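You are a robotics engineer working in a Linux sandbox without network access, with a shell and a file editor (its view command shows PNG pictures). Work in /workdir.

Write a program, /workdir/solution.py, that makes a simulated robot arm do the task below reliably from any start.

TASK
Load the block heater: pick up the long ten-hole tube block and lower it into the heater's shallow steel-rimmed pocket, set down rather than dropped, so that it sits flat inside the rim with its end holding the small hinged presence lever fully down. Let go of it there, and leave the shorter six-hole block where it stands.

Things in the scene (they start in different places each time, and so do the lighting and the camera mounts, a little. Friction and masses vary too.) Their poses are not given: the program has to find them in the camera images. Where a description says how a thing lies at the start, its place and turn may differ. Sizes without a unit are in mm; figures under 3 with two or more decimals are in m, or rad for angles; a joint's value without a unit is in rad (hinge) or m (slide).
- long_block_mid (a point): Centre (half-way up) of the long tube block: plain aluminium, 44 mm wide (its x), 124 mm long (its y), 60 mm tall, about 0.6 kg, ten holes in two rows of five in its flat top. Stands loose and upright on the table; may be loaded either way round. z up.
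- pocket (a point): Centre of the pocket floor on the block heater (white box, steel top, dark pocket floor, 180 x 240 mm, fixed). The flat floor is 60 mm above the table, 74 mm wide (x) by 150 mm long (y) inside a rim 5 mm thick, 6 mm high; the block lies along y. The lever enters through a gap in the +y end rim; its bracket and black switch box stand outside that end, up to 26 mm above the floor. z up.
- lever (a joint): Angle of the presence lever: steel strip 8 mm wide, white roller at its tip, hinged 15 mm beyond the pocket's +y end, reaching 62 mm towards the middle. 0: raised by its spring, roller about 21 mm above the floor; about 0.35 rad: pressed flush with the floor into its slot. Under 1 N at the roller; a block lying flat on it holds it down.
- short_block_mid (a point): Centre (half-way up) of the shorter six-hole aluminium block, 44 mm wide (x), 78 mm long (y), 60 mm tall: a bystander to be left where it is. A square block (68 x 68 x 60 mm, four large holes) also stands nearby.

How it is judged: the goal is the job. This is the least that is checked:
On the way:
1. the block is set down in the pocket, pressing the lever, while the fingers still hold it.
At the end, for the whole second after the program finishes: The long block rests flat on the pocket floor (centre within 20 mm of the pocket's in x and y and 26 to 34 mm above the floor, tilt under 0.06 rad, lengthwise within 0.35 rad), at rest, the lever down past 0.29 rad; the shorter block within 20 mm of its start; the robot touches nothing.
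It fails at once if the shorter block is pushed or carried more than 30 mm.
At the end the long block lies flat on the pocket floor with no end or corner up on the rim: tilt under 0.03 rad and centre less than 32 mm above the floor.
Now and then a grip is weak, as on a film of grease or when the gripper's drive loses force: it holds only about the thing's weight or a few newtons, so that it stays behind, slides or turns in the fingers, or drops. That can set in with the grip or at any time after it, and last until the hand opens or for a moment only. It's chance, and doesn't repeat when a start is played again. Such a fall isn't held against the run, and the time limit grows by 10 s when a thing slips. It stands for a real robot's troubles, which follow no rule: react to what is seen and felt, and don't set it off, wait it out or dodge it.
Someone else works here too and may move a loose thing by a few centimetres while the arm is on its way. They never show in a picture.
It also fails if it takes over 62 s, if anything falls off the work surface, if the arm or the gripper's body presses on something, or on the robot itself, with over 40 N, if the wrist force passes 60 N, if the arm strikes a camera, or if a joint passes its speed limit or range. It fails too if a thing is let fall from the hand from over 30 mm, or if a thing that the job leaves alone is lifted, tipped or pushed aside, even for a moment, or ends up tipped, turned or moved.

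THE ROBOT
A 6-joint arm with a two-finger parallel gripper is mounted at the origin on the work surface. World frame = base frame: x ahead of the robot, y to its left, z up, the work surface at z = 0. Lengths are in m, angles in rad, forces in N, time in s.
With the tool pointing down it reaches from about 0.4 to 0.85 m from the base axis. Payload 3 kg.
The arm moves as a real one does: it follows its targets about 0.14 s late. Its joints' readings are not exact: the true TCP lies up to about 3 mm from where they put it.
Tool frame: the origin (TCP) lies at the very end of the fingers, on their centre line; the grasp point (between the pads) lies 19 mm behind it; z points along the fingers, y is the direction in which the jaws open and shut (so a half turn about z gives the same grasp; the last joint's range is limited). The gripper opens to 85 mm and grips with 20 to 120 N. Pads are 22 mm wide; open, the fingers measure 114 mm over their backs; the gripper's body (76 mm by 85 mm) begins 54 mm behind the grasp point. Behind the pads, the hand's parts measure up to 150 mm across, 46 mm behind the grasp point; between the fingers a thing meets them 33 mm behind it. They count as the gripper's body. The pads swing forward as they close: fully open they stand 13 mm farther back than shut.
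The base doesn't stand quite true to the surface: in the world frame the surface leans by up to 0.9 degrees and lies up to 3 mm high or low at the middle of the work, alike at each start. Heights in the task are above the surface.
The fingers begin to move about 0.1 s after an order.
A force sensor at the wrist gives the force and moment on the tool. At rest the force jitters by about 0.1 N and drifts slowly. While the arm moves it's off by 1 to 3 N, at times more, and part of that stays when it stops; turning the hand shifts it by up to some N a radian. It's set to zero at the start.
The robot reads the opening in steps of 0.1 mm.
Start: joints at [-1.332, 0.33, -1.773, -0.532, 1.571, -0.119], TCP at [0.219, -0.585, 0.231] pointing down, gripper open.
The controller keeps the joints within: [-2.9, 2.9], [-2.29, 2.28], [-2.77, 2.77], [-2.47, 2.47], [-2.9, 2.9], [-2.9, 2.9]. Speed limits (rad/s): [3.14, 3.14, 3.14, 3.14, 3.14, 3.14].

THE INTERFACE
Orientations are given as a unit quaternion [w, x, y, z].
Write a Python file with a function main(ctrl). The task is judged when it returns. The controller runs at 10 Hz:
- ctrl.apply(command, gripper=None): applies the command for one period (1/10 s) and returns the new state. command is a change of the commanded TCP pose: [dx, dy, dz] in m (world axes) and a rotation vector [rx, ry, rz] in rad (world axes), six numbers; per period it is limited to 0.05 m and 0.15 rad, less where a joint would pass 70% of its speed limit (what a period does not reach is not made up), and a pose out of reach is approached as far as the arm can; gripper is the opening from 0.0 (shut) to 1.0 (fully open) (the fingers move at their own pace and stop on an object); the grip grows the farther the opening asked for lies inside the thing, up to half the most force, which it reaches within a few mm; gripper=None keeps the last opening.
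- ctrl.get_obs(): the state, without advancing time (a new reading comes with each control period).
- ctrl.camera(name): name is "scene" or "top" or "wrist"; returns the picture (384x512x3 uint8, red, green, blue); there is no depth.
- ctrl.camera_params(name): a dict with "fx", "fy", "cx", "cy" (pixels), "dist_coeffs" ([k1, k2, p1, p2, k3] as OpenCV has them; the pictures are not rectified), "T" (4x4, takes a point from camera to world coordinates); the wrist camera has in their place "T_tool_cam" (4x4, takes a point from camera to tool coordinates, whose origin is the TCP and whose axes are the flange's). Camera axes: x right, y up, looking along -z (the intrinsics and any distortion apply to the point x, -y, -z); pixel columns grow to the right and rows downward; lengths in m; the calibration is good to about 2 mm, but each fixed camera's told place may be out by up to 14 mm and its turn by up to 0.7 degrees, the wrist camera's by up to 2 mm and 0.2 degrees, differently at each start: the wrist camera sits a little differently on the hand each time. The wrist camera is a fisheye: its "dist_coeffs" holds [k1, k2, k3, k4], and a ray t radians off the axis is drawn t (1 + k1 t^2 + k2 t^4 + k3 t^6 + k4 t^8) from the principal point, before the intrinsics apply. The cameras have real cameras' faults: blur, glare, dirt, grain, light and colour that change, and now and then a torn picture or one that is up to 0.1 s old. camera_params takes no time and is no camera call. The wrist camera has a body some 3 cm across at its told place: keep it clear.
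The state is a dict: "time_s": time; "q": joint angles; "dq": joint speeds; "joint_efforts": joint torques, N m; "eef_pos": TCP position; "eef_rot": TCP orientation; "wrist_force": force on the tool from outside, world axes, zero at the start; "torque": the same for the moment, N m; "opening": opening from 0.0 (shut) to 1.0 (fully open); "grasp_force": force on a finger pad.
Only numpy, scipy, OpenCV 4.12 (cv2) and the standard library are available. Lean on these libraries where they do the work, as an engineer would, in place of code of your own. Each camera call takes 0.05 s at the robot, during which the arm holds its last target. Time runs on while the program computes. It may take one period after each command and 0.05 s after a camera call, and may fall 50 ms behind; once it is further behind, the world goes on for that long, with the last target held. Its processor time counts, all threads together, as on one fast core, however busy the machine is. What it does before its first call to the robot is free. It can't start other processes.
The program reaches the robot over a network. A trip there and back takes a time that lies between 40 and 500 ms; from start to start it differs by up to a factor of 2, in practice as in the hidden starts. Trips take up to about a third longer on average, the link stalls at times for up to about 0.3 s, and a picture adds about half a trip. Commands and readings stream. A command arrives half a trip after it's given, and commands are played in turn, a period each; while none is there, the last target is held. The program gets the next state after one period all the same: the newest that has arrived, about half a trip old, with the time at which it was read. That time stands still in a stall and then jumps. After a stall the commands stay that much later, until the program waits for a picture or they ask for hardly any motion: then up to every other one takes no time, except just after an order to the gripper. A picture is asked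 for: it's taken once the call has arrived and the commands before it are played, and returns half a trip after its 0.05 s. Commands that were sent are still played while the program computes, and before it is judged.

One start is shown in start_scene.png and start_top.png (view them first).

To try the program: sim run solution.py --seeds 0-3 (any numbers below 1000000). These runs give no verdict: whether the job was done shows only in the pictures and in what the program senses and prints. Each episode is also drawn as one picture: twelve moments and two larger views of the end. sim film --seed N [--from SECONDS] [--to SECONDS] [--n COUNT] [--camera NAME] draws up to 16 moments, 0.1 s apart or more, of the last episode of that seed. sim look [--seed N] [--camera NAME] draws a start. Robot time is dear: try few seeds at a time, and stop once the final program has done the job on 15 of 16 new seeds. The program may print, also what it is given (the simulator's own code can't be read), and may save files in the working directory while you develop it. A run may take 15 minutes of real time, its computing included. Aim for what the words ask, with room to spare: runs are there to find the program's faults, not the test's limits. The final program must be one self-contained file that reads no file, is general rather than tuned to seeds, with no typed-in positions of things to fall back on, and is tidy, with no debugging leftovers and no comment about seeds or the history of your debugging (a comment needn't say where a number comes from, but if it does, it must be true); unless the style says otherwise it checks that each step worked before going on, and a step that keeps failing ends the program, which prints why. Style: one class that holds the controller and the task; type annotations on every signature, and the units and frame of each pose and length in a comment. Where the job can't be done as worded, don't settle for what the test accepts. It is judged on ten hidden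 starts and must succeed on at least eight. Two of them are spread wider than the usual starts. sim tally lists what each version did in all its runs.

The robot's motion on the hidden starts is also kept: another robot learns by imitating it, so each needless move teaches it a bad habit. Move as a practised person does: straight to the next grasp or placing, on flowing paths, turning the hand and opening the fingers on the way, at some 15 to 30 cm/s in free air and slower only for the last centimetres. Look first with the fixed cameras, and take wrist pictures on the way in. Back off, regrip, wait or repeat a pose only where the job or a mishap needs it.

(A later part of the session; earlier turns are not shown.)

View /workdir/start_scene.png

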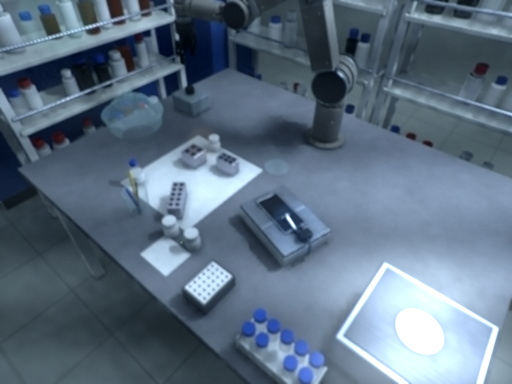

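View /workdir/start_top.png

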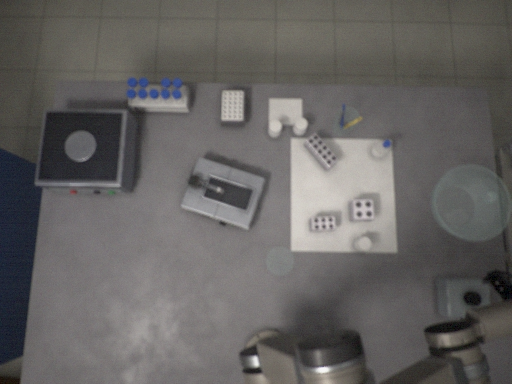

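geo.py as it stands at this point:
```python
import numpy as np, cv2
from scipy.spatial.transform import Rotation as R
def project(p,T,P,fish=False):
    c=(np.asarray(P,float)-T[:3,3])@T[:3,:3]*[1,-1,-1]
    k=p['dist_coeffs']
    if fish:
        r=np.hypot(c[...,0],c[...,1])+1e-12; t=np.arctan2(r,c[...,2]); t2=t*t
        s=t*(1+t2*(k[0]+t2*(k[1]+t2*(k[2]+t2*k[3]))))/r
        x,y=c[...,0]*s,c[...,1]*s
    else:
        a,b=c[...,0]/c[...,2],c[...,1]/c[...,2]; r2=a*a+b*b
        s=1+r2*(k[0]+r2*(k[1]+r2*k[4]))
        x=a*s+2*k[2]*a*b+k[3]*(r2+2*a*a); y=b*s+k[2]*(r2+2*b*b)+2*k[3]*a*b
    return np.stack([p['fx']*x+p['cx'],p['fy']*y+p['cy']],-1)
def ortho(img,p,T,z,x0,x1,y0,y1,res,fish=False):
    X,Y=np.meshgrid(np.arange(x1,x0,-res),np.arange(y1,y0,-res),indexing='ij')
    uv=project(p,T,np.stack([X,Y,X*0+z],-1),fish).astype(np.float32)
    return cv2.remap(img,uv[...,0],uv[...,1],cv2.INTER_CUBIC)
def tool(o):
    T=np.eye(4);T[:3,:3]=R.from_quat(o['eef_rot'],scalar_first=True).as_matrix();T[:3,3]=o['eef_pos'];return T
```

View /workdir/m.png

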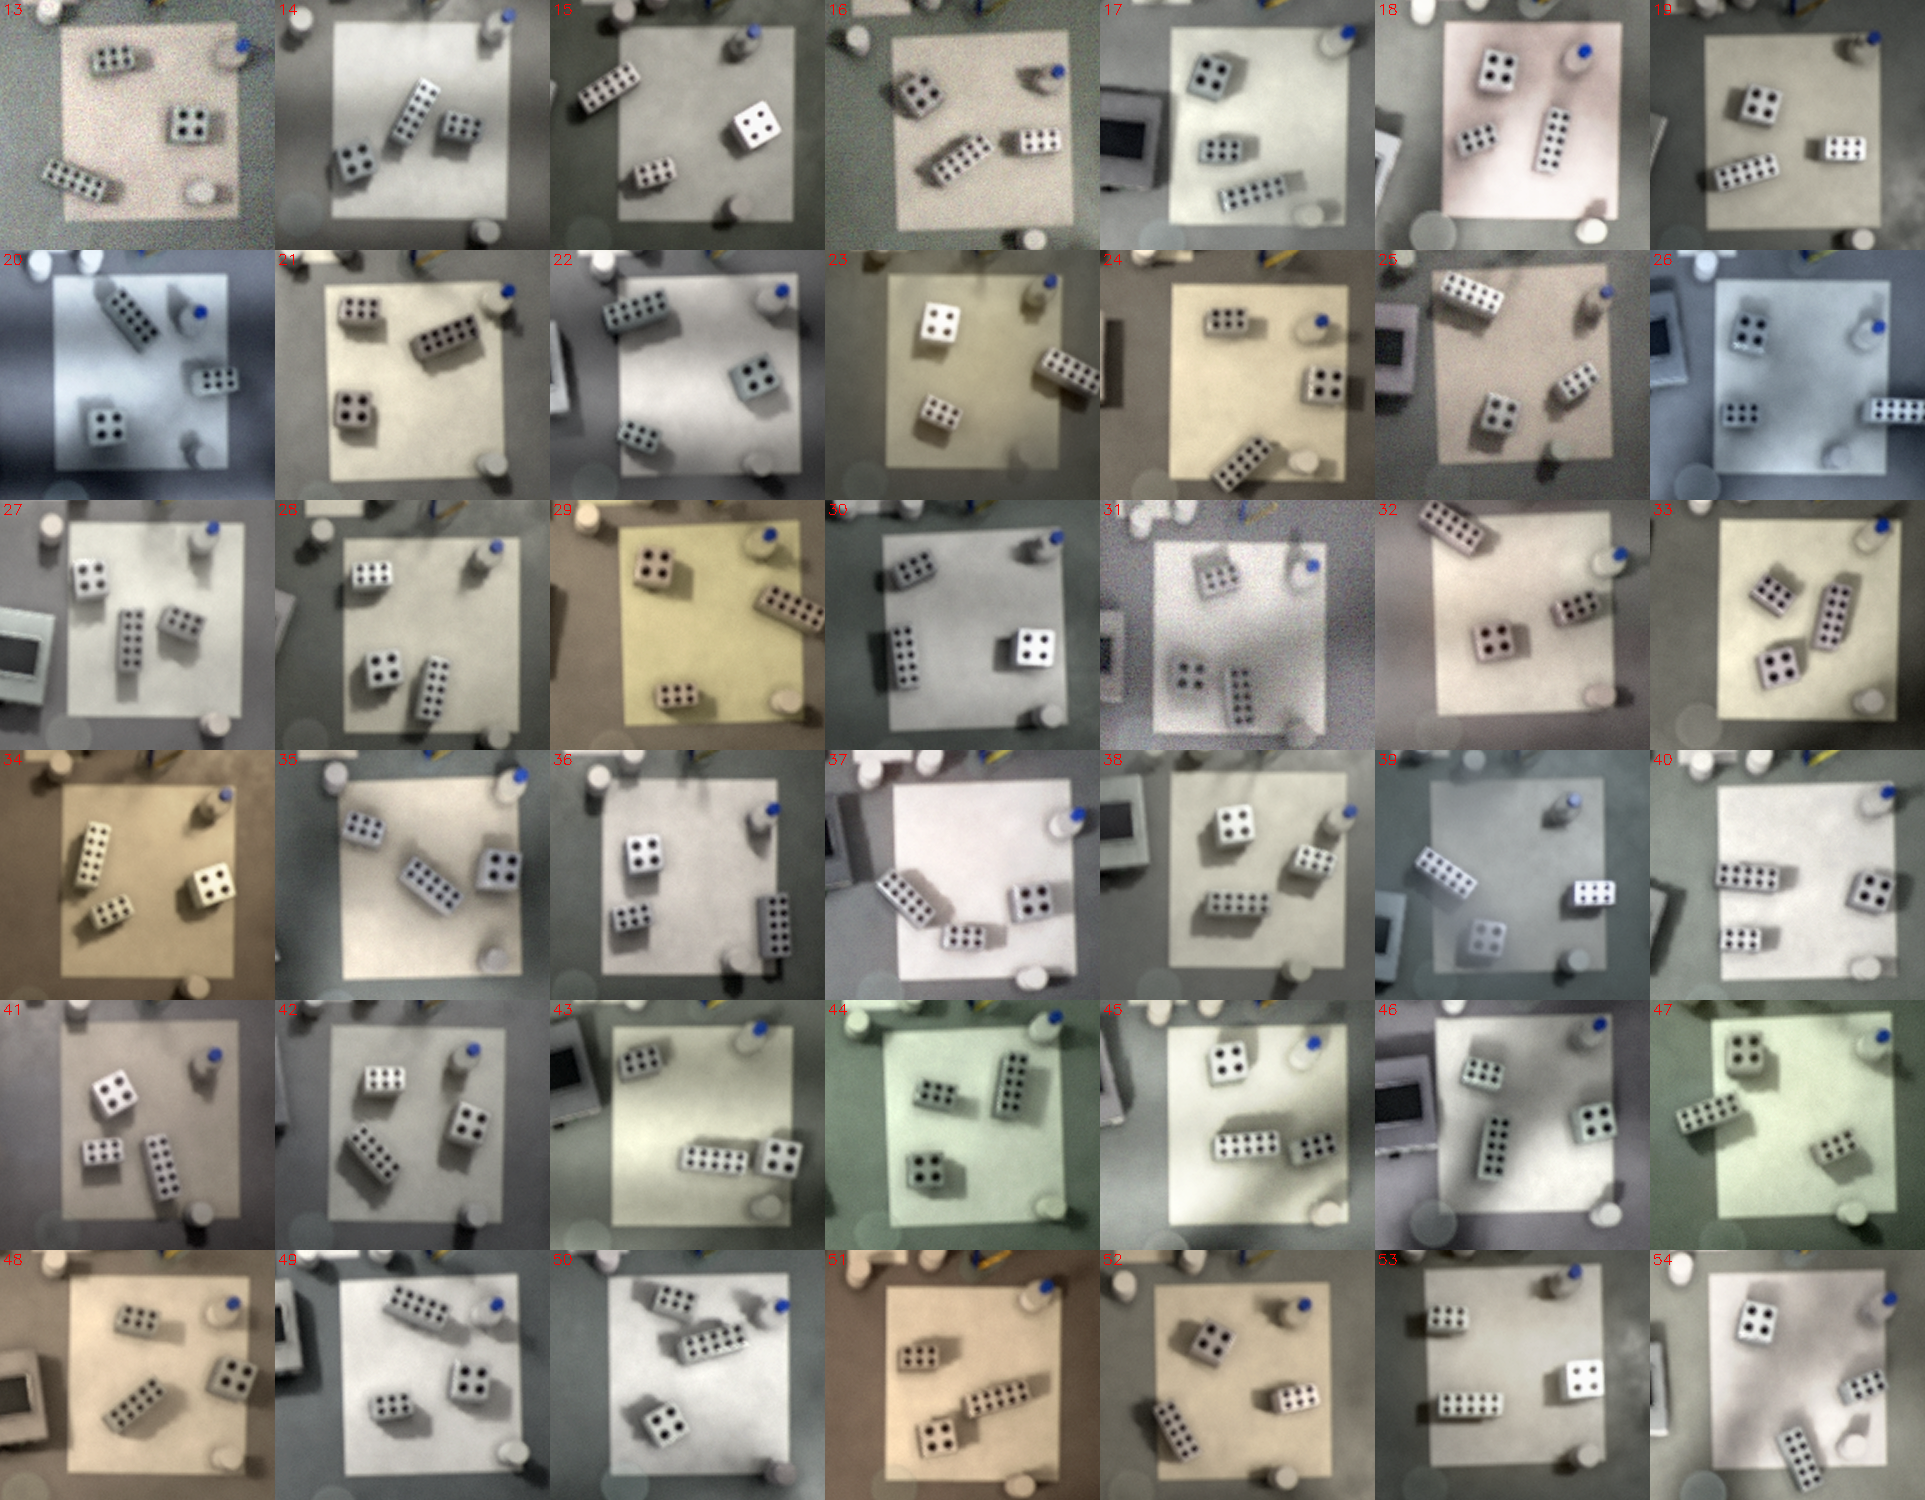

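```bash
cd /workdir; cat > meas.py <<'E'
from geo import *
import pickle
from scipy.optimize import least_squares
np.set_printoptions(precision=4,suppress=True,linewidth=200)
log,pics,pw,b,h=pickle.load(open('d/ex1.pkl','rb'))
T=[tool(p[2])@pw['T_tool_cam'] for p in pics]
for name,obs in dict(blue={0:(420,111),1:(451,111),2:(466,115),3:(500,117)},white={0:(272,25),1:(276,5)},pen={0:(382,31),1:(415,9)}).items():
    r=least_squares(lambda P:np.concatenate([project(pw,T[i],P,True)-uv for i,uv in obs.items()]),[.6,-.2,.05]);print(name,r.x,r.fun)
def loc(i,c,a,z,hx,hy,res):
    X,Y=np.meshgrid(np.arange(-hx,hx,res),np.arange(hy,-hy,-res))
    P=np.stack([c[0]+np.cos(a)*X-np.sin(a)*Y,c[1]+np.sin(a)*X+np.cos(a)*Y,X*0+z],-1)
    uv=project(pw,T[i],P,True).astype(np.float32);return cv2.remap(pics[i][1],uv[...,0],uv[...,1],cv2.INTER_CUBIC)
I=[loc(i,h[1:3],h[3],.06,.12,.16,.0004) for i in (6,7,10)]
J=[loc(i,b[1:3],b[3],.06,.12,.08,.0004) for i in (1,2,3)]
cv2.imwrite('m.png',(255*(np.vstack([np.hstack(I),np.hstack(J)])[...,::-1]/255)**.7))
# holes
for i in (0,1,2):
    g=cv2.cvtColor(loc(i,b[1:3],b[3],.06,.022,.06,.0002),cv2.COLOR_RGB2GRAY)
    t,m=cv2.threshold(g,0,1,cv2.THRESH_OTSU|cv2.THRESH_BINARY_INV);m=cv2.morphologyEx(m,cv2.MORPH_OPEN,np.ones((15,15)))
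    n,l,s,c=cv2.connectedComponentsWithStats(m);k=s[:,4]>2000;k[0]=0;print((c[k]*.2-[22,60]).T,2*np.sqrt(s[k,4]/np.pi)*.2)
E
python3 meas.py
```

View /workdir/m.png

```text
blue [ 0.6798 -0.4068  0.0847] [-0.1852  0.9802  0.6772 -0.3392 -0.444  -0.114   0.0522 -0.28  ]
white [ 0.8419 -0.142  -0.0348] [ 0.5519  0.0847 -0.4625 -0.073 ]
pen [ 0.7624 -0.2831  0.1408] [ 0.1715  0.234  -0.1254 -0.195 ]
[[-11.626    9.0489 -11.5348   9.1604 -11.4408   9.3073 -11.3051   9.4523 -11.2243   9.5637]
 [-44.7072 -44.7293 -21.4978 -21.5876   1.6854   1.6127  24.8883  24.8062  48.0435  48.0575]] [14.8689 14.4168 14.5766 14.3086 14.4397 14.6776 14.6533 14.6098 14.4168 14.4767]
[[-10.7782   9.5819 -10.7076   9.6654 -10.5898   9.7173 -10.4862   9.8838 -10.3492   9.9757]
 [-44.7388 -44.832  -21.8697 -22.0109   0.8486   0.7736  23.5966  23.6087  46.52    46.4049]] [14.8672 14.1512 14.5871 14.2301 14.4044 14.4732 14.3761 14.3051 14.3051 14.1565]
[[-12.4928   7.9909 -12.3704   8.0335 -12.2599   8.0993 -12.1703   6.2754 -11.8336]
 [-43.3117 -43.4878 -20.4674 -20.4676   2.454    2.3947  25.4067  37.1422  48.2403]] [15.0815 14.1386 14.6845 13.8253 14.5522 14.3708 14.8329 25.61   15.2844]
[ WARN:0@2.859] global loadsave.cpp:1063 imwrite_ Unsupported depth image for selected encoder is fallbacked to CV_8U.
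```

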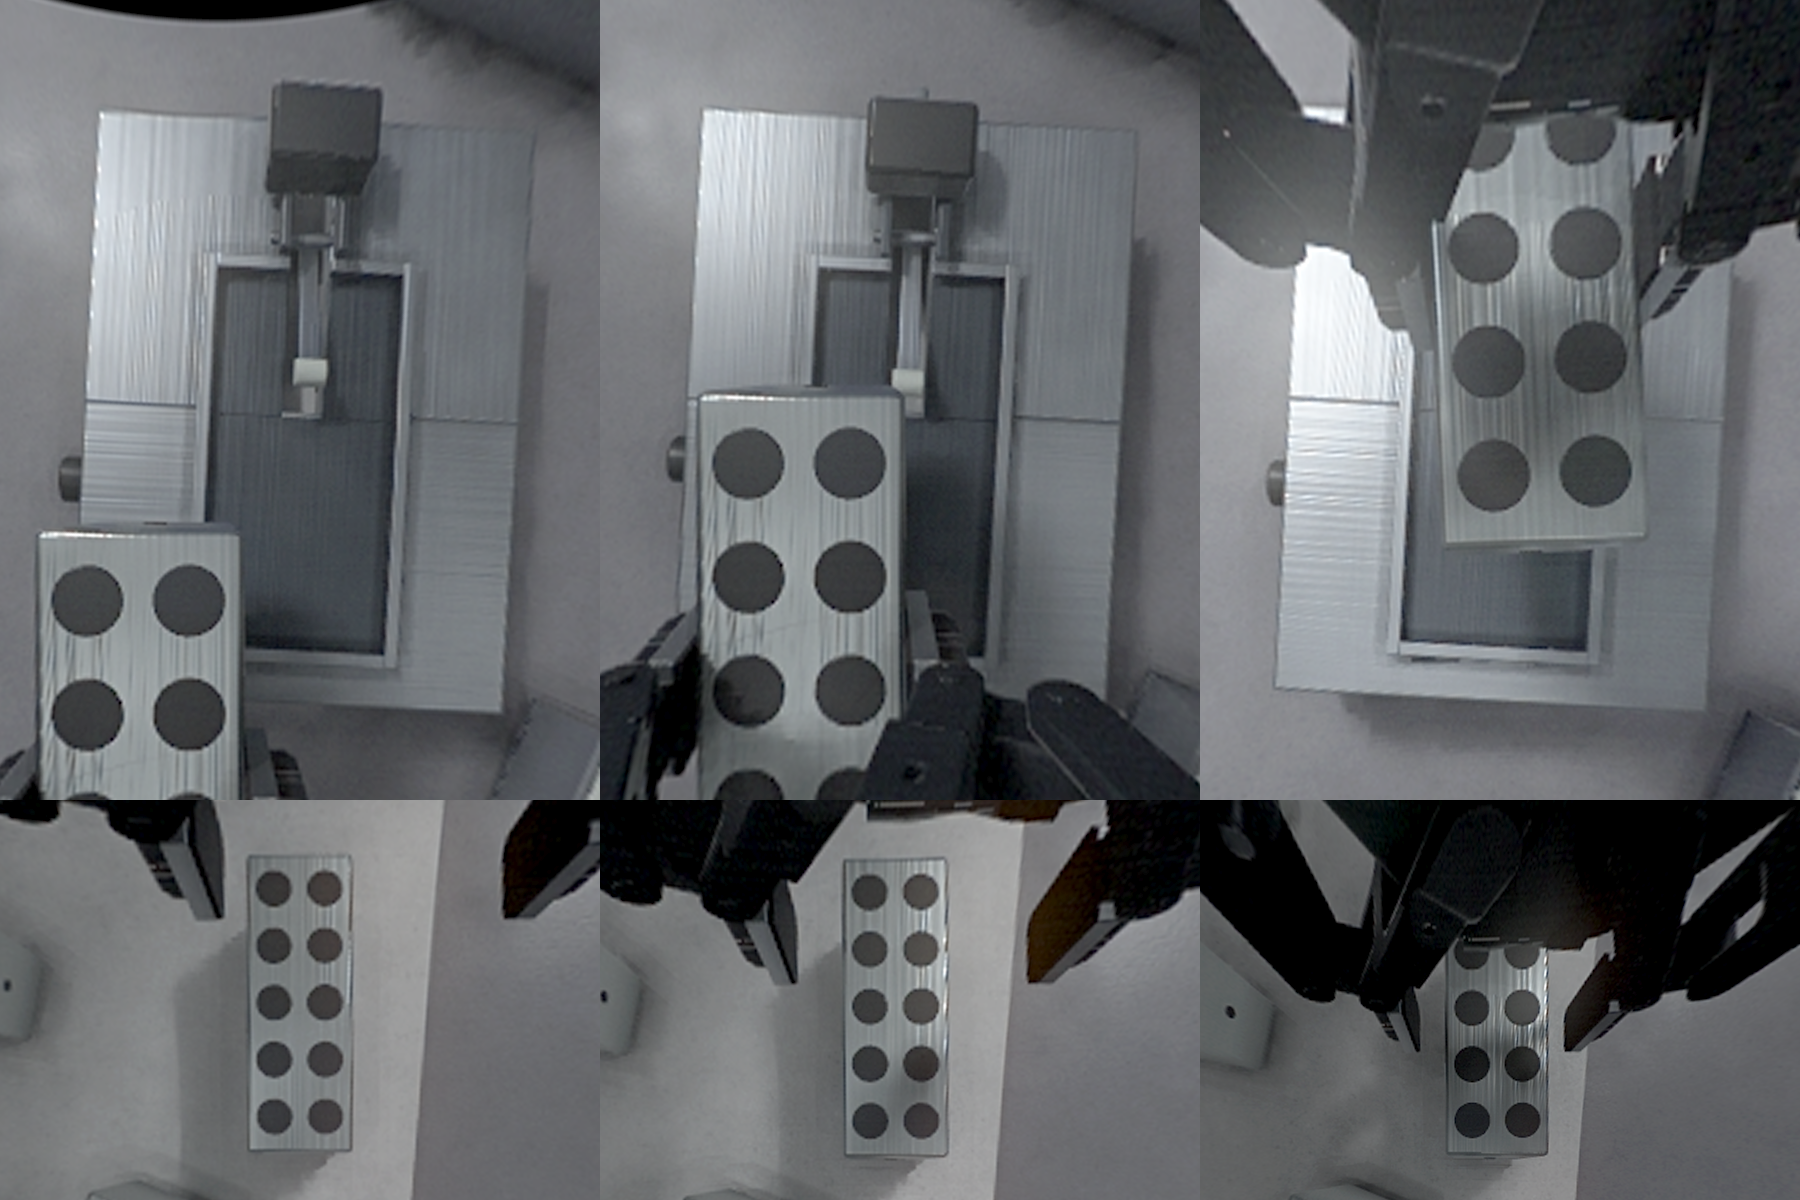

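```bash
cd /workdir; cat > solution.py <<'E'
"""Load the block heater: set the long ten-hole tube block down in the heater's pocket.

The fixed cameras give rough places of block and pocket. One wrist picture on the way in
locates the block by its holes; a second locates the pocket by its rim and shows how the block
sits in the hand. The set-down ends by touch, and a last picture checks the result.

Units: m, rad, N, s. A pose is a 4x4 matrix, in the world frame unless its comment says otherwise.
Block frame: origin in the middle of the top face, y along the block, z up.
Pocket frame: origin in the middle of the floor, y towards the lever, z up.
"""
from typing import Any, Callable, Optional

import cv2
import numpy as np
from scipy.optimize import least_squares
from scipy.spatial.transform import Rotation

Array = np.ndarray
# A picture: "grey" (log brightness), "K", "dist", "fisheye", "pose" (OpenCV camera axes to world)
# and, from the wrist camera, "tool" (pose of the tool when it was taken).
View = dict[str, Any]

# The things (m).
BLOCK_SIZE = np.array([0.044, 0.124, 0.060])  # along the block frame's axes
HOLE_PITCH = np.array([0.021, 0.0235])  # block x, y
HOLE_RADIUS = 0.0074
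HOLES = np.array([(x, y) for x in (-0.5, 0.5) for y in range(-2, 3)]) * HOLE_PITCH  # block x, y
POCKET_HALF = np.array([0.037, 0.075])  # pocket x, y, inside the rim
RIM_HEIGHT = 0.006  # above the pocket floor
FLOOR_HEIGHT = 0.060  # pocket floor above the table
SWITCH_BOX = np.array([0.0, 0.112])  # pocket x, y
SEARCH_CENTRE = np.array([0.55, 0.0])  # world x, y: middle of the table in front of the arm
SEARCH_HALF = np.array([0.33, 0.62])  # world x, y

# The hand.
STROKE = 0.085  # m, full opening
OPEN_WIDTH = 0.068  # m, clears the block and leaves room for its neighbours
GRIP_WIDTH = 0.0415  # m, opening asked for to hold the block
GRASP_DEPTH = 0.038  # m, TCP below the block's top
HAND_ROW = 214  # wrist picture row below which the hand hides the scene
WRIST_RANGE = 2.7  # rad, usable turn of the last joint either way

# The motion.
PERIOD = 0.1  # s
SPEED = 0.28  # m/s in free air
ENTRY_SPEED = 0.14  # m/s next to things
TURN_SPEED = 1.1  # rad/s
RAMP = 0.45  # s to speed up or slow down
LOOK_HEIGHT = 0.055  # m, TCP above the block's top for a wrist picture
CARRY_HEIGHT = 0.105  # m, block's underside above the table: clears bottles and switch box
LOOK_SHORT = 0.09  # m short of the pocket for its picture, when the camera is in front
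TOUCH_GAP = 0.003  # m above the expected contact, where feeling for it starts
TOUCH_LEAD = 0.0018  # m the target may run ahead of the arm meanwhile, which bounds the force
TOUCH_RANGE = 0.012  # m below the expected contact, where feeling for it ends
BUMP_FORCE = 20.0  # N, unexpected push that stops a move
ATTEMPTS = 4


class StepFailed(Exception):
    """A step did not work; the message says why."""


def make_pose(position: Array, rotation: Rotation) -> Array:
    """Pose from a position (m) and an orientation in the same frame."""
    pose = np.eye(4)
    pose[:3, :3], pose[:3, 3] = rotation.as_matrix(), position
    return pose


def level_pose(x: float, y: float, z: float, yaw: float = 0.0) -> Array:
    """Pose at x, y, z (m), turned by yaw (rad) about the frame's z."""
    return make_pose(np.array([x, y, z]), Rotation.from_euler("z", yaw))


def transform(pose: Array, points: Array) -> Array:
    """Points (m) given in the pose's own frame, in its parent frame."""
    return points @ pose[:3, :3].T + pose[:3, 3]


def yaw_of(pose: Array) -> float:
    """Heading (rad) of the pose's x axis."""
    return float(np.arctan2(pose[1, 0], pose[0, 0]))


def tilt_of(pose: Array) -> float:
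    """Angle (rad) between the pose's z axis and the vertical, up or down."""
    return float(np.arccos(min(1.0, abs(pose[2, 2]))))


def wrap(angle: float, period: float = 2 * np.pi) -> float:
    """The angle (rad) brought within half a period of zero."""
    return (angle + period / 2) % period - period / 2


def sample(image: Array, pixels: Array) -> Array:
    """Interpolated values at an (n, m, 2) array of pixels; NaN outside the image."""
    return cv2.remap(image, pixels.astype(np.float32), None, cv2.INTER_LINEAR, borderValue=np.nan)


def project(view: View, points: Array) -> Array:
    """Wrist picture pixels of world points (m)."""
    rays = transform(np.linalg.inv(view["pose"]), points).reshape(-1, 1, 3)
    return cv2.fisheye.projectPoints(rays, np.zeros(3), np.zeros(3), view["K"], view["dist"])[0][:, 0]


def plan_view(view: View, image: Array, corner: Array, size: Array, z: float, step: float) -> Array:
    """The image redrawn on the level plane at world z (m).

    Columns run along world x and rows along world y from corner (world x, y), step (m) apart,
    over size (m).
    """
    pose = view["pose"]
    to_ray = pose[:3, :3].T @ np.column_stack([[step, 0, 0], [0, step, 0], np.r_[corner, z] - pose[:3, 3]])
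    lens = cv2.fisheye if view["fisheye"] else cv2
    maps = lens.initUndistortRectifyMap(view["K"], view["dist"], np.linalg.inv(to_ray), np.eye(3),
                                        tuple(int(n) for n in size / step), cv2.CV_32FC1)
    return cv2.remap(image, *maps, cv2.INTER_LINEAR, borderMode=cv2.BORDER_REPLICATE)


def peaks(image: Array, count: int, spacing: int) -> Array:
    """Pixels of the image's highest local maxima, spacing (pixels) apart."""
    rows, columns = np.nonzero(image == cv2.dilate(image, np.ones((spacing, spacing))))
    return np.column_stack([columns, rows])[np.argsort(-image[rows, columns])[:count]]


def sample_layouts(plan: Array, corner: Array, step: float, places: Array, points: Array) -> Array:
    """Values of a plan view at a thing's points (its x, y in m) for each place (world x, y, yaw)."""
    cos, sin = np.cos(places[:, 2:]), np.sin(places[:, 2:])
    x = places[:, :1] - corner[0] + cos * points[:, 0] - sin * points[:, 1]
    y = places[:, 1:2] - corner[1] + sin * points[:, 0] + cos * points[:, 1]
    return sample(plan, np.dstack([x, y]) / step)


def best_place(score: Callable[[Array], Array], places: Array, spread: float) -> tuple[Array, float]:
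    """The best of the places (world x, y, yaw), refined within about spread (m), and its score."""
    around = np.mgrid[-2:3, -2:3, -2:3].reshape(3, -1).T * [0.5, 0.5, 6.0] * spread
    for shrink in (1.0, 0.4):
        places = places[np.argmax(score(places))] + shrink * around
    scores = score(places)
    return places[np.argmax(scores)], float(scores.max())


def rough_block(view: View, z: float) -> tuple[Array, float]:
    """Place (world x, y, yaw) and score of the long block in a fixed view, its top at world z (m)."""
    corner, step = SEARCH_CENTRE - SEARCH_HALF, 0.0025
    plan = plan_view(view, view["grey"], corner, 2 * SEARCH_HALF, z, step)
    dark = cv2.GaussianBlur(plan, (0, 0), 0.006 / step) - cv2.GaussianBlur(plan, (0, 0), 0.003 / step)
    gap = np.array([0, HOLE_PITCH[1] / 2])
    points = np.vstack([HOLES, HOLES + gap, HOLES - gap])

    def score(places: Array) -> Array:
        holes, ahead, behind = np.split(sample_layouts(dark, corner, step, places, points), 3, axis=1)
        contrast = holes - np.maximum(ahead, behind)
        return np.nan_to_num(contrast.mean(1) - contrast.std(1), nan=-1.0)

    yaws = np.arange(0, 2 * np.pi, np.pi / 30)
    beside = np.column_stack([np.cos(yaws) * HOLE_PITCH[0] / 2, np.sin(yaws) * HOLE_PITCH[0] / 2, yaws])
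    spots = np.pad(corner + step * peaks(dark, 200, 5), ((0, 0), (0, 1)))
    return best_place(score, (spots[:, None] + beside).reshape(-1, 3), 0.003)


def rim_outline(spacing: float) -> tuple[Array, Array]:
    """Points (m, pocket frame) along the rim's inner top edge, and their outward normals."""
    points, normals = [], []
    for axis in (0, 1):
        reach = POCKET_HALF[1 - axis] - 0.007
        for side in (-1, 1):
            normal = side * np.eye(3)[axis]
            for along in np.linspace(-reach, reach, int(2 * reach / spacing) + 1):
                if normal[1] < 1 or abs(along) > 0.016:  # the lever passes through the +y end
                    points.append(normal * POCKET_HALF[axis] + along * np.eye(3)[1 - axis] + [0, 0, RIM_HEIGHT])
                    normals.append(normal)
    return np.array(points), np.array(normals)


def rim_contrast(plan: Array, corner: Array, step: float, places: Array, reach: float) -> Array:
    """For each place (world x, y, yaw) and rim point, how much darker it is reach (m) inside than outside."""
    points, normals = rim_outline(0.012)
    pairs = np.vstack([points + reach * normals, points - reach * normals])
    outside, inside = np.split(sample_layouts(plan, corner, step, places, pairs), 2, axis=1)
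    return np.tanh((outside - inside) / 0.3)


def rough_pocket(view: View) -> tuple[Array, float]:
    """Place (world x, y, yaw) and score of the pocket in a fixed view."""
    corner, step = SEARCH_CENTRE - SEARCH_HALF, 0.004
    plan = plan_view(view, view["grey"], corner, 2 * SEARCH_HALF, FLOOR_HEIGHT, step)
    plan = cv2.GaussianBlur(plan, (0, 0), 1.0)
    dark = cv2.GaussianBlur(plan, (0, 0), 0.06 / step) - cv2.GaussianBlur(plan, (0, 0), 0.025 / step)

    def score(places: Array) -> Array:
        contrast = rim_contrast(plan, corner, step, places, 0.009)
        return np.nan_to_num(contrast.mean(1) - contrast.std(1), nan=-1.0)

    around = np.mgrid[-0.04:0.041:0.01, -0.04:0.041:0.01, 0:np.pi:np.pi / 18].reshape(3, -1).T
    spots = np.pad(corner + step * peaks(dark, 12, 15), ((0, 0), (0, 1)))
    place, quality = best_place(score, (spots[:, None] + around).reshape(-1, 3), 0.008)
    patch = SWITCH_BOX + np.mgrid[-0.012:0.013:0.006, -0.012:0.013:0.006].reshape(2, -1).T
    ends = np.array([place, place + [0, 0, np.pi]])
    return ends[np.argmin(sample_layouts(plan, corner, step, ends, patch).mean(1))], quality


def fit_edges(view: View, image: Array, pose: Array, points: Array, normals: Array,
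              tilt_weight: float) -> tuple[Array, float]:
    """Refine a thing's pose by its edges in a wrist picture; NaN pixels of the image are hidden.

    The points (m, thing's frame) lie on edges that turn brighter along their normals.
    tilt_weight (pixels/rad) holds the given tilt. Also returns the share of visible points that fit.
    """
    def moved(change: Array) -> Array:
        return pose @ make_pose(change[:3], Rotation.from_rotvec(change[3:]))

    change, share = np.zeros(6), 0.0
    for reach in (4.0, 2.0):  # pixels searched either side of an edge
        pixels = project(view, transform(moved(change), points))
        across = project(view, transform(moved(change), points + 0.001 * normals)) - pixels
        across /= np.linalg.norm(across, axis=1, keepdims=True)
        offsets = np.arange(-reach - 0.75, reach + 0.8, 0.25)
        profile = sample(image, pixels[:, None] + offsets[:, None] * across[:, None])
        seen = np.isfinite(profile).all(1)
        if seen.sum() < 20:
            return pose, 0.0
        slope = profile[seen, 6:] - profile[seen, :-6]
        weight = np.maximum(slope - 0.7 * slope.max(1, keepdims=True), 1e-9)
        weight *= abs(np.arange(slope.shape[1]) - slope.argmax(1)[:, None]) <= 4
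        across = across[seen]
        edges = pixels[seen] + (weight @ offsets[3:-3] / weight.sum(1))[:, None] * across

        def misfit(change: Array) -> Array:
            gaps = (project(view, transform(moved(change), points[seen])) - edges) * across
            return np.r_[gaps.sum(1), np.repeat(change[3:5] * tilt_weight / 5, 25)]

        fit = least_squares(misfit, change, loss="cauchy", f_scale=0.5, max_nfev=8, ftol=1e-3,
                            x_scale=[1, 1, 1, 20, 20, 20])
        change = fit.x
        share = float(np.mean((abs(fit.fun[:len(edges)]) < 0.8) & (slope.max(1) > 0.05)))
    return moved(change), share


def hole_lattices(view: View) -> list[tuple[Array, Array]]:
    """Groups of dark round spots in a wrist picture that are spaced like the block's holes.

    Each is a pair: the holes' places (m, block x, y, up to a whole number of pitches in y) and
    the points (m, world) where their rays cut a level plane. The largest group comes first.
    """
    half, step, z = 0.26, 0.0013, view["pose"][2, 3] - 0.2
    corner = view["pose"][:2, 3] - half
    plan = plan_view(view, cv2.GaussianBlur(view["grey"], (0, 0), 0.8), corner, np.full(2, 2 * half), z, step)
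    levels = cv2.normalize(plan, None, 0, 255, cv2.NORM_MINMAX, cv2.CV_8U)
    spots = []  # column, row, diameter
    for region in cv2.MSER_create(delta=3, min_area=25, max_area=600).detectRegions(levels)[0]:
        centre = region.mean(0)
        if any(abs(centre[0] - x) + abs(centre[1] - y) < 3 for x, y, _ in spots):
            continue
        minor, major = np.sqrt(np.linalg.eigvalsh(np.cov(region.T, bias=True)))
        if minor > 0.65 * major and len(region) > 0.93 * 4 * np.pi * minor * major:
            spots.append((*centre, 2 * np.sqrt(len(region) / np.pi)))
    if len(spots) < 4:
        return []
    spots = np.array(spots)
    centres, sizes = spots[:, 0] + 1j * spots[:, 1], spots[:, 2]
    cells = np.array([(x, y) for x in (0, 1) for y in range(-4, 5)]) * HOLE_PITCH
    spacing = abs(centres - centres[:, None]) / sizes[:, None]
    groups = {}
    for i, j in np.argwhere((spacing > 1.3) & (spacing < 2.4)):
        pitch = centres[j] - centres[i]
        gaps = abs(centres[i] + (cells @ [-1j, 1] * pitch / HOLE_PITCH[1])[:, None] - centres)
        gaps[:, abs(np.log(sizes / sizes[i])) > 0.4] = np.inf
        found = gaps.min(1) < 0.3 * abs(pitch)
        members = gaps.argmin(1)[found]
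        if len(members) >= 4 and np.ptp(cells[found, 0]) > 0:
            points = np.column_stack([corner + step * spots[members, :2], np.full(len(members), z)])
            groups.setdefault(frozenset(members), (cells[found] - [HOLE_PITCH[0] / 2, 0], points))
    return sorted(groups.values(), key=lambda group: -len(group[0]))


def lattice_pose(view: View, holes: Array, points: Array) -> Array:
    """Pose of the block whose holes (m, block x, y) lie on the rays through the world points (m)."""
    scale, origin = np.polyfit(holes @ [1, 1j], points[:, :2] @ [1, 1j], 1)
    camera = view["pose"][:3, 3]
    position = camera + (np.array([origin.real, origin.imag, points[0, 2]]) - camera) / abs(scale)
    to_camera = np.linalg.inv(view["pose"])
    guess = to_camera @ level_pose(*position, np.angle(scale))
    rays = transform(to_camera, points)
    turn, shift = cv2.solvePnPRefineLM(np.pad(holes, ((0, 0), (0, 1))), rays[:, :2] / rays[:, 2:], np.eye(3), None,
                                       cv2.Rodrigues(guess[:3, :3])[0], guess[:3, 3:].copy())
    return view["pose"] @ make_pose(shift.ravel(), Rotation.from_rotvec(turn.ravel()))


def fit_holes(view: View, pose: Array, holes: Array) -> tuple[Array, float]:
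    """Refine the block's pose by the outlines of the holes (m, block x, y); also the share that fits."""
    angles = np.arange(12) * np.pi / 6
    normals = np.tile(np.column_stack([np.cos(angles), np.sin(angles), 0 * angles]), (len(holes), 1))
    points = np.repeat(np.pad(holes, ((0, 0), (0, 1))), len(angles), axis=0) + HOLE_RADIUS * normals
    return fit_edges(view, view["grey"], pose, points, normals, 0.0)


def standing_block(view: View) -> Optional[Array]:
    """Pose of the long block in a wrist picture that shows its whole length, or None."""
    for holes, points in hole_lattices(view):
        if len(holes) >= 7 and round(np.ptp(holes[:, 1]) / HOLE_PITCH[1]) == 4:
            holes = holes - [0, (holes[:, 1].min() + holes[:, 1].max()) / 2]
            pose, share = fit_holes(view, lattice_pose(view, holes, points), holes)
            if share > 0.7:
                return pose
    return None


def held_block(view: View) -> Optional[Array]:
    """Pose (tool frame) of the block between the fingers, its y along the tool's x, or None."""
    to_tool = np.linalg.inv(view["tool"])
    for holes, points in hole_lattices(view):
        pose = lattice_pose(view, holes, points)
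        if (to_tool @ pose)[0, 1] < 0:
            holes, pose = -holes, pose @ level_pose(0, 0, 0, np.pi)
        shift = HOLE_PITCH[1] * round((to_tool @ pose)[0, 3] / HOLE_PITCH[1])
        pose, share = fit_holes(view, pose @ level_pose(0, -shift, 0), holes + [0, shift])
        held = to_tool @ pose
        if share > 0.7 and abs(held[1, 3]) < 0.008 and abs(held[1, 0]) > 0.98 and held[2, 3] < 0.005:
            return held
    return None


def fine_pocket(view: View, guess: Array, block: Array) -> Optional[Array]:
    """Pose of the pocket in a wrist picture, near the guessed pose and partly behind the block, or None."""
    image = view["grey"].copy()
    image[HAND_ROW:] = np.nan
    hull = np.mgrid[-0.53:0.54:1.06, -0.51:0.52:0.17, -1:1].reshape(3, -1).T * BLOCK_SIZE
    outline = cv2.convexHull(project(view, transform(block, hull)).round().astype(np.int32))
    image[cv2.fillConvexPoly(np.zeros(image.shape, np.uint8), outline, 1) > 0] = np.nan
    corner, step = guess[:2, 3] - 0.16, 0.0015
    plan = plan_view(view, image, corner, np.full(2, 0.32), guess[2, 3] + RIM_HEIGHT, step)

    def score(places: Array) -> Array:
        contrast = rim_contrast(plan, corner, step, places, 0.003)
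        return np.nansum(contrast - 0.3, axis=1)

    around = np.mgrid[-0.042:0.043:0.003, -0.042:0.043:0.003, -0.1:0.11:0.05].reshape(3, -1).T
    x, y, yaw = best_place(score, np.r_[guess[:2, 3], yaw_of(guess)] + around, 0.003)[0]
    points, normals = rim_outline(0.003)
    pose, share = fit_edges(view, image, level_pose(x, y, guess[2, 3], yaw), points, normals, 300.0)
    seen = np.isfinite(sample(image, project(view, transform(pose, points))[None])[0])
    pinned = min(np.sum(seen & (normals[:, axis] != 0)) for axis in (0, 1)) >= 6
    view['dbg'] = (share, seen.sum())
    return pose if share > 0.6 and pinned and abs(pose[2, 3] - guess[2, 3]) < 0.015 else None
E
for s in $(seq 1 40); do f=$(sim look --seed $s --camera scene | awk '{print $2}'); mv $f looks/s$s.png; done
cat > tv.py <<'E'
from solution import *
import pickle,glob,time
from geo import tool
cv2.setNumThreads(1)
np.set_printoptions(precision=4,suppress=True,linewidth=200)
def mk(img,p,o=None):
    T=p['T'] if o is None else tool(o)@p['T_tool_cam']
    return dict(grey=np.log(cv2.cvtColor(img,cv2.COLOR_RGB2GRAY).astype(np.float32)+12),K=np.array([[p['fx'],0,p['cx']],[0,p['fy'],p['cy']],[0,0,1]]),dist=np.array(p['dist_coeffs']),fisheye=o is not None,pose=T@np.diag([1,-1,-1,1]),tool=None if o is None else tool(o))
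def f(P): return None if P is None else np.r_[P[:3,3],Rotation.from_matrix(P[:3,:3]).as_euler('xyz')]
if __name__=='__main__':
  D=pickle.load(open(sorted(glob.glob('d/p*.pkl'))[0],'rb'))
  for s in range(1,61):
    L=[]
    for n in ['top','scene']:
        if n=='scene' and s>40: continue
        v=mk(cv2.imread(f'looks/{n[0]}{s}.png')[...,::-1].copy(),D[n][0]);t=time.time()
        b=rough_block(v,.06);t1=time.time();h=rough_pocket(v);L+=[b[0].round(2),round(b[1],2),h[0].round(2),round(h[1],2),'|']
    print(s,*L,round(t1-t,2),round(time.time()-t1,2))
  log,pics,pw,b,h=pickle.load(open('d/ex1.pkl','rb'))
  for tag,im,o in pics:
    v=mk(im,pw,o);t=time.time();S=standing_block(v);t1=time.time();H=held_block(v);t2=time.time()
    print(tag,f(S),f(H),round(t1-t,3),round(t2-t1,3))
    if tag[:2] in('ne','ov'): print('    ',f(fine_pocket(v,level_pose(h[1],h[2],.06,h[3]),v['tool']@H)),v['dbg'],time.time()-t2)
E
python3 tv.py
```

```text
1 [ 0.54 -0.14  1.68] 0.18 [0.62 0.24 0.38] 0.84 | [ 0.55 -0.15  1.67] 0.13 [0.63 0.23 0.38] 0.92 | 0.04 0.1
2 [ 0.63 -0.11  1.84] 0.19 [0.51 0.09 5.98] 0.62 | [ 0.62 -0.08  1.86] 0.19 [ 0.64 -0.06  5.01] 0.55 | 0.04 0.11
3 [ 0.61 -0.34  0.97] 0.18 [0.6  0.1  0.07] 0.94 | [ 0.59 -0.29  4.12] 0.09 [0.57 0.14 0.07] 0.99 | 0.04 0.11
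4 [ 0.5  -0.11  1.08] 0.23 [0.55 0.13 5.93] 0.78 | [ 0.53 -0.1   1.1 ] 0.18 [0.66 0.29 4.74] 0.55 | 0.04 0.17
5 [ 0.68 -0.15  1.53] 0.15 [0.5  0.18 6.16] 0.61 | [ 0.66 -0.14  4.61] 0.23 [ 0.5   0.19 -0.13] 0.99 | 0.05 0.12
6 [ 0.59 -0.08  0.4 ] 0.22 [ 0.62  0.25 -0.1 ] 0.97 | [ 0.61 -0.08  3.56] 0.23 [ 0.63  0.23 -0.1 ] 0.93 | 0.04 0.11
7 [ 0.51 -0.3   4.37] 0.2 [0.61 0.1  6.01] 0.6 | [ 0.51 -0.25  1.25] 0.11 [0.61 0.2  3.03] 0.64 | 0.04 0.12
8 [ 0.68 -0.04  3.97] 0.25 [0.5  0.25 0.2 ] 0.98 | [ 0.53 -0.31  2.73] 0.01 [0.51 0.26 0.25] 0.94 | 0.05 0.12
9 [ 0.43 -0.12  5.33] 0.16 [0.46 0.25 0.25] 0.96 | [ 0.44 -0.1   5.27] 0.08 [0.48 0.26 0.21] 0.99 | 0.05 0.1
10 [ 0.57 -0.15  6.09] 0.22 [0.61 0.12 5.96] 0.71 | [ 0.52 -0.16  2.96] 0.16 [0.57 0.1  5.93] 0.72 | 0.04 0.11
11 [ 0.49 -0.39  5.36] 0.14 [0.54 0.12 5.9 ] 0.55 | [ 0.5  -0.35  5.34] 0.07 [0.56 0.15 5.66] 0.75 | 0.04 0.1
12 [ 0.41 -0.24  4.39] 0.25 [0.56 0.25 6.03] 0.91 | [ 0.41 -0.2   1.2 ] 0.12 [0.57 0.26 6.02] 0.55 | 0.03 0.08
13 [ 0.44 -0.1   2.72] 0.21 [0.48 0.24 3.02] 0.7 | [ 0.46 -0.07  5.89] 0.1 [0.5  0.3  3.09] 0.58 | 0.02 0.07
14 [ 0.58 -0.23  1.05] 0.2 [0.67 0.21 0.3 ] 0.9 | [ 0.54 -0.23  1.05] 0.1 [0.64 0.2  0.25] 0.99 | 0.02 0.06
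15 [ 0.63 -0.07  0.57] 0.22 [0.59 0.16 5.91] 0.7 | [ 0.62 -0.05  0.57] 0.12 [0.58 0.18 5.91] 0.73 | 0.03 0.08
16 [ 0.48 -0.23  3.78] 0.22 [ 0.57  0.18 -0.08] 0.95 | [ 0.5  -0.17  3.77] 0.09 [ 0.58  0.22 -0.1 ] 0.92 | 0.02 0.07
17 [ 0.41 -0.26  3.4 ] 0.16 [ 0.53  0.04 -0.12] 0.91 | [ 0.44 -0.24  0.32] 0.12 [ 0.53  0.05 -0.05] 0.98 | 0.03 0.07
18 [ 0.52 -0.31  1.34] 0.21 [0.47 0.12 5.93] 0.61 | [ 0.52 -0.26  4.51] 0.12 [ 0.34 -0.53  2.69] 0.81 | 0.04 0.08
19 [ 0.46 -0.14  3.42] 0.23 [0.52 0.14 5.93] 0.89 | [ 0.49 -0.13  3.41] 0.12 [0.53 0.14 5.98] 0.52 | 0.04 0.1
20 [ 0.67 -0.22  5.4 ] 0.18 [0.43 0.17 0.02] 0.91 | [ 0.65 -0.22  2.29] 0.13 [0.42 0.25 6.11] 0.66 | 0.04 0.09
21 [ 0.63 -0.3   3.5 ] 0.18 [0.52 0.29 5.99] 0.6 | [0.82 0.13 5.55] 0.02 [0.51 0.25 5.93] 0.41 | 0.03 0.07
22 [ 0.69 -0.12  3.46] 0.19 [0.56 0.13 0.17] 0.91 | [ 0.68 -0.07  0.29] 0.16 [0.57 0.16 0.11] 0.98 | 0.03 0.08
23 [ 0.56 -0.45  5.79] 0.23 [0.56 0.27 5.93] 0.64 | [ 0.57 -0.39  5.77] 0.03 [0.58 0.29 6.  ] 0.6 | 0.03 0.08
24 [ 0.38 -0.24  0.74] 0.24 [0.59 0.15 0.  ] 0.98 | [ 0.38 -0.19  3.86] 0.12 [ 0.59  0.18 -0.02] 0.99 | 0.03 0.08
25 [ 0.72 -0.14  2.76] 0.2 [ 0.61  0.07 -0.07] 0.91 | [ 0.69 -0.13  5.8 ] 0.05 [0.66 0.24 1.75] 0.45 | 0.03 0.08
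26 [ 0.48 -0.45  3.09] 0.26 [0.62 0.09 0.16] 0.91 | [ 0.5  -0.39 -0.04] 0.08 [0.62 0.13 0.19] 0.92 | 0.03 0.09
27 [ 0.52 -0.21  1.52] 0.2 [0.5  0.05 6.11] 0.61 | [ 0.53 -0.15  1.52] 0.1 [ 0.5   0.09 -0.13] 0.92 | 0.03 0.07
28 [ 0.42 -0.27  4.54] 0.21 [0.56 0.13 5.93] 0.66 | [ 0.48 -0.24  4.52] 0.11 [0.6  0.14 5.93] 0.81 | 0.03 0.09
29 [ 0.59 -0.44  5.83] 0.21 [ 0.58  0.17 -0.13] 0.91 | [0.83 0.19 3.89] 0.02 [0.6  0.22 6.13] 0.44 | 0.03 0.09
30 [ 0.49 -0.11  4.85] 0.2 [0.41 0.28 0.12] 0.98 | [ 0.53 -0.09  1.68] 0.15 [0.46 0.29 0.08] 0.99 | 0.03 0.09
31 [ 0.41 -0.23  4.77] 0.16 [ 0.49  0.1  -0.05] 0.94 | [ 0.46 -0.23  4.84] 0.11 [0.52 0.09 0.05] 0.97 | 0.04 0.08
32 [ 0.75 -0.1   2.55] 0.2 [0.74 0.47 1.62] 0.32 | [ 0.71 -0.09  2.56] 0.22 [ 0.38  0.29 -0.12] 0.98 | 0.03 0.06
33 [ 0.57 -0.32  4.49] 0.17 [0.67 0.18 6.08] 0.65 | [ 0.56 -0.24  4.53] 0.13 [ 0.64  0.21 -0.13] 0.93 | 0.03 0.08
34 [ 0.59 -0.14  4.51] 0.23 [0.38 0.29 0.11] 0.89 | [ 0.58 -0.13  1.35] 0.22 [0.38 0.29 0.08] 0.99 | 0.03 0.08
35 [ 0.53 -0.27  5.61] 0.19 [0.43 0.17 0.4 ] 0.93 | [ 0.54 -0.24  5.57] 0.09 [ 0.34 -0.53  2.64] 0.5 | 0.03 0.08
36 [ 0.45 -0.41  1.62] 0.2 [ 0.53  0.29 -0.07] 0.89 | [ 0.5  -0.39  1.66] 0.08 [ 0.55  0.27 -0.05] 0.96 | 0.03 0.08
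37 [ 0.51 -0.11  2.37] 0.19 [0.61 0.11 0.19] 0.88 | [ 0.54 -0.07  2.35] 0.13 [0.64 0.13 0.17] 0.99 | 0.03 0.08
38 [ 0.5  -0.23 -0.04] 0.2 [0.65 0.06 0.12] 0.96 | [ 0.5  -0.19 -0.01] 0.04 [0.65 0.09 0.13] 0.57 | 0.03 0.08
39 [ 0.55 -0.09  2.52] 0.17 [0.44 0.1  6.15] 0.72 | [ 0.58 -0.09  5.7 ] 0.11 [ 0.46  0.09 -0.1 ] 0.94 | 0.02 0.11
40 [ 0.55 -0.14  3.05] 0.22 [0.46 0.14 5.98] 0.71 | [ 0.55 -0.11  3.  ] 0.15 [0.47 0.17 5.92] 0.55 | 0.04 0.11
41 [ 0.47 -0.28  1.82] 0.17 [0.57 0.3  0.28] 0.88 | 0.05 0.11
42 [ 0.5  -0.15  5.44] 0.18 [0.63 0.14 0.16] 0.83 | 0.05 0.11
43 [ 0.48 -0.28  3.04] 0.23 [0.65 0.07 0.27] 0.91 | 0.04 0.11
44 [ 0.64 -0.33  4.55] 0.18 [0.44 0.2  0.43] 0.96 | 0.05 0.11
45 [ 0.51 -0.24  3.22] 0.22 [0.63 0.12 0.25] 0.92 | 0.04 0.12
46 [ 0.51 -0.19  1.42] 0.21 [0.59 0.03 0.13] 0.87 | 0.04 0.11
47 [ 0.58 -0.07  3.49] 0.15 [0.44 0.23 5.98] 0.69 | 0.04 0.12
48 [ 0.49 -0.22  3.82] 0.2 [0.5  0.07 0.14] 0.92 | 0.04 0.11
49 [ 0.69 -0.24  5.9 ] 0.21 [0.64 0.11 3.32] 0.93 | 0.04 0.1
50 [ 0.62 -0.28  0.26] 0.19 [0.57 0.2  0.4 ] 0.95 | 0.04 0.11
51 [ 0.51 -0.3   0.25] 0.23 [0.52 0.27 6.08] 0.6 | 0.04 0.1
52 [ 0.44 -0.11  2.09] 0.22 [0.49 0.2  5.89] 0.86 | 0.04 0.11
53 [ 0.49 -0.14  0.  ] 0.21 [0.51 0.3  0.4 ] 0.93 | 0.04 0.11
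54 [ 0.38 -0.25  5.11] 0.23 [0.52 0.12 0.06] 0.95 | 0.04 0.12
55 [ 0.58 -0.27  5.17] 0.19 [0.5  0.22 6.08] 0.64 | 0.04 0.1
56 [ 0.69 -0.14  5.51] 0.18 [0.49 0.19 0.22] 0.94 | 0.04 0.1
57 [ 0.48 -0.24  1.08] 0.22 [ 0.6   0.04 -0.1 ] 0.91 | 0.04 0.11
58 [ 0.63 -0.18  2.07] 0.2 [0.49 0.27 5.99] 0.75 | 0.04 0.1
59 [ 0.4  -0.22  0.23] 0.14 [ 0.48  0.27 -0.1 ] 0.72 | 0.04 0.09
60 [ 0.63 -0.35  6.21] 0.22 [0.5 0.2 0.4] 0.91 | 0.05 0.12
hi [ 0.524  -0.1345  0.0554  0.0068  0.0088  1.6625] None 0.116 0.463
mid [ 0.5221 -0.134   0.053   0.0092  0.002   1.6615] None 0.121 0.548
low [ 0.5238 -0.1351  0.0553  0.0014 -0.0035  1.6606] None 0.099 0.455
at None [-0.0001  0.0005 -0.0325  3.1375 -0.0129  1.5678] 0.043 0.062
grip None [ 0.0004 -0.0002 -0.0328 -3.1366 -0.0008  1.5687] 0.035 0.058
lift None [ 0.0003 -0.0002 -0.0327 -3.1361  0.0016  1.5683] 0.043 0.094
near None [ 0.0003 -0.0002 -0.0327 -3.141  -0.0102  1.5671] 0.262 0.622
     [0.6135 0.2378 0.057  0.0001 0.0002 0.3693] (1.0, np.int64(102)) 0.04056715965270996
near2 None [ 0.0003 -0.0002 -0.0327 -3.1392 -0.0081  1.5677] 0.035 0.128
     [0.6142 0.2378 0.0576 0.     0.     0.3651] (1.0, np.int64(60)) 0.06340622901916504
over None [ 0.0003 -0.0002 -0.0327 -3.14   -0.0081  1.5673] 0.056 0.098
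     [ 0.5913  0.2959  0.0606 -0.     -0.      0.3837] (0.734375, np.int64(64)) 0.06902408599853516
over90 None [ 0.0004 -0.0002 -0.0327 -3.1397 -0.0023  1.5682] 0.366 0.896
     [ 0.6134  0.2397  0.0601  0.     -0.      0.3659] (1.0, np.int64(33)) 0.06422638893127441
over180 None [ 0.0004 -0.0003 -0.0328 -3.1386 -0.0093  1.5689] 0.288 0.685
     [ 0.6141  0.2391  0.0569  0.     -0.      0.369 ] (1.0, np.int64(66)) 0.06262636184692383
```

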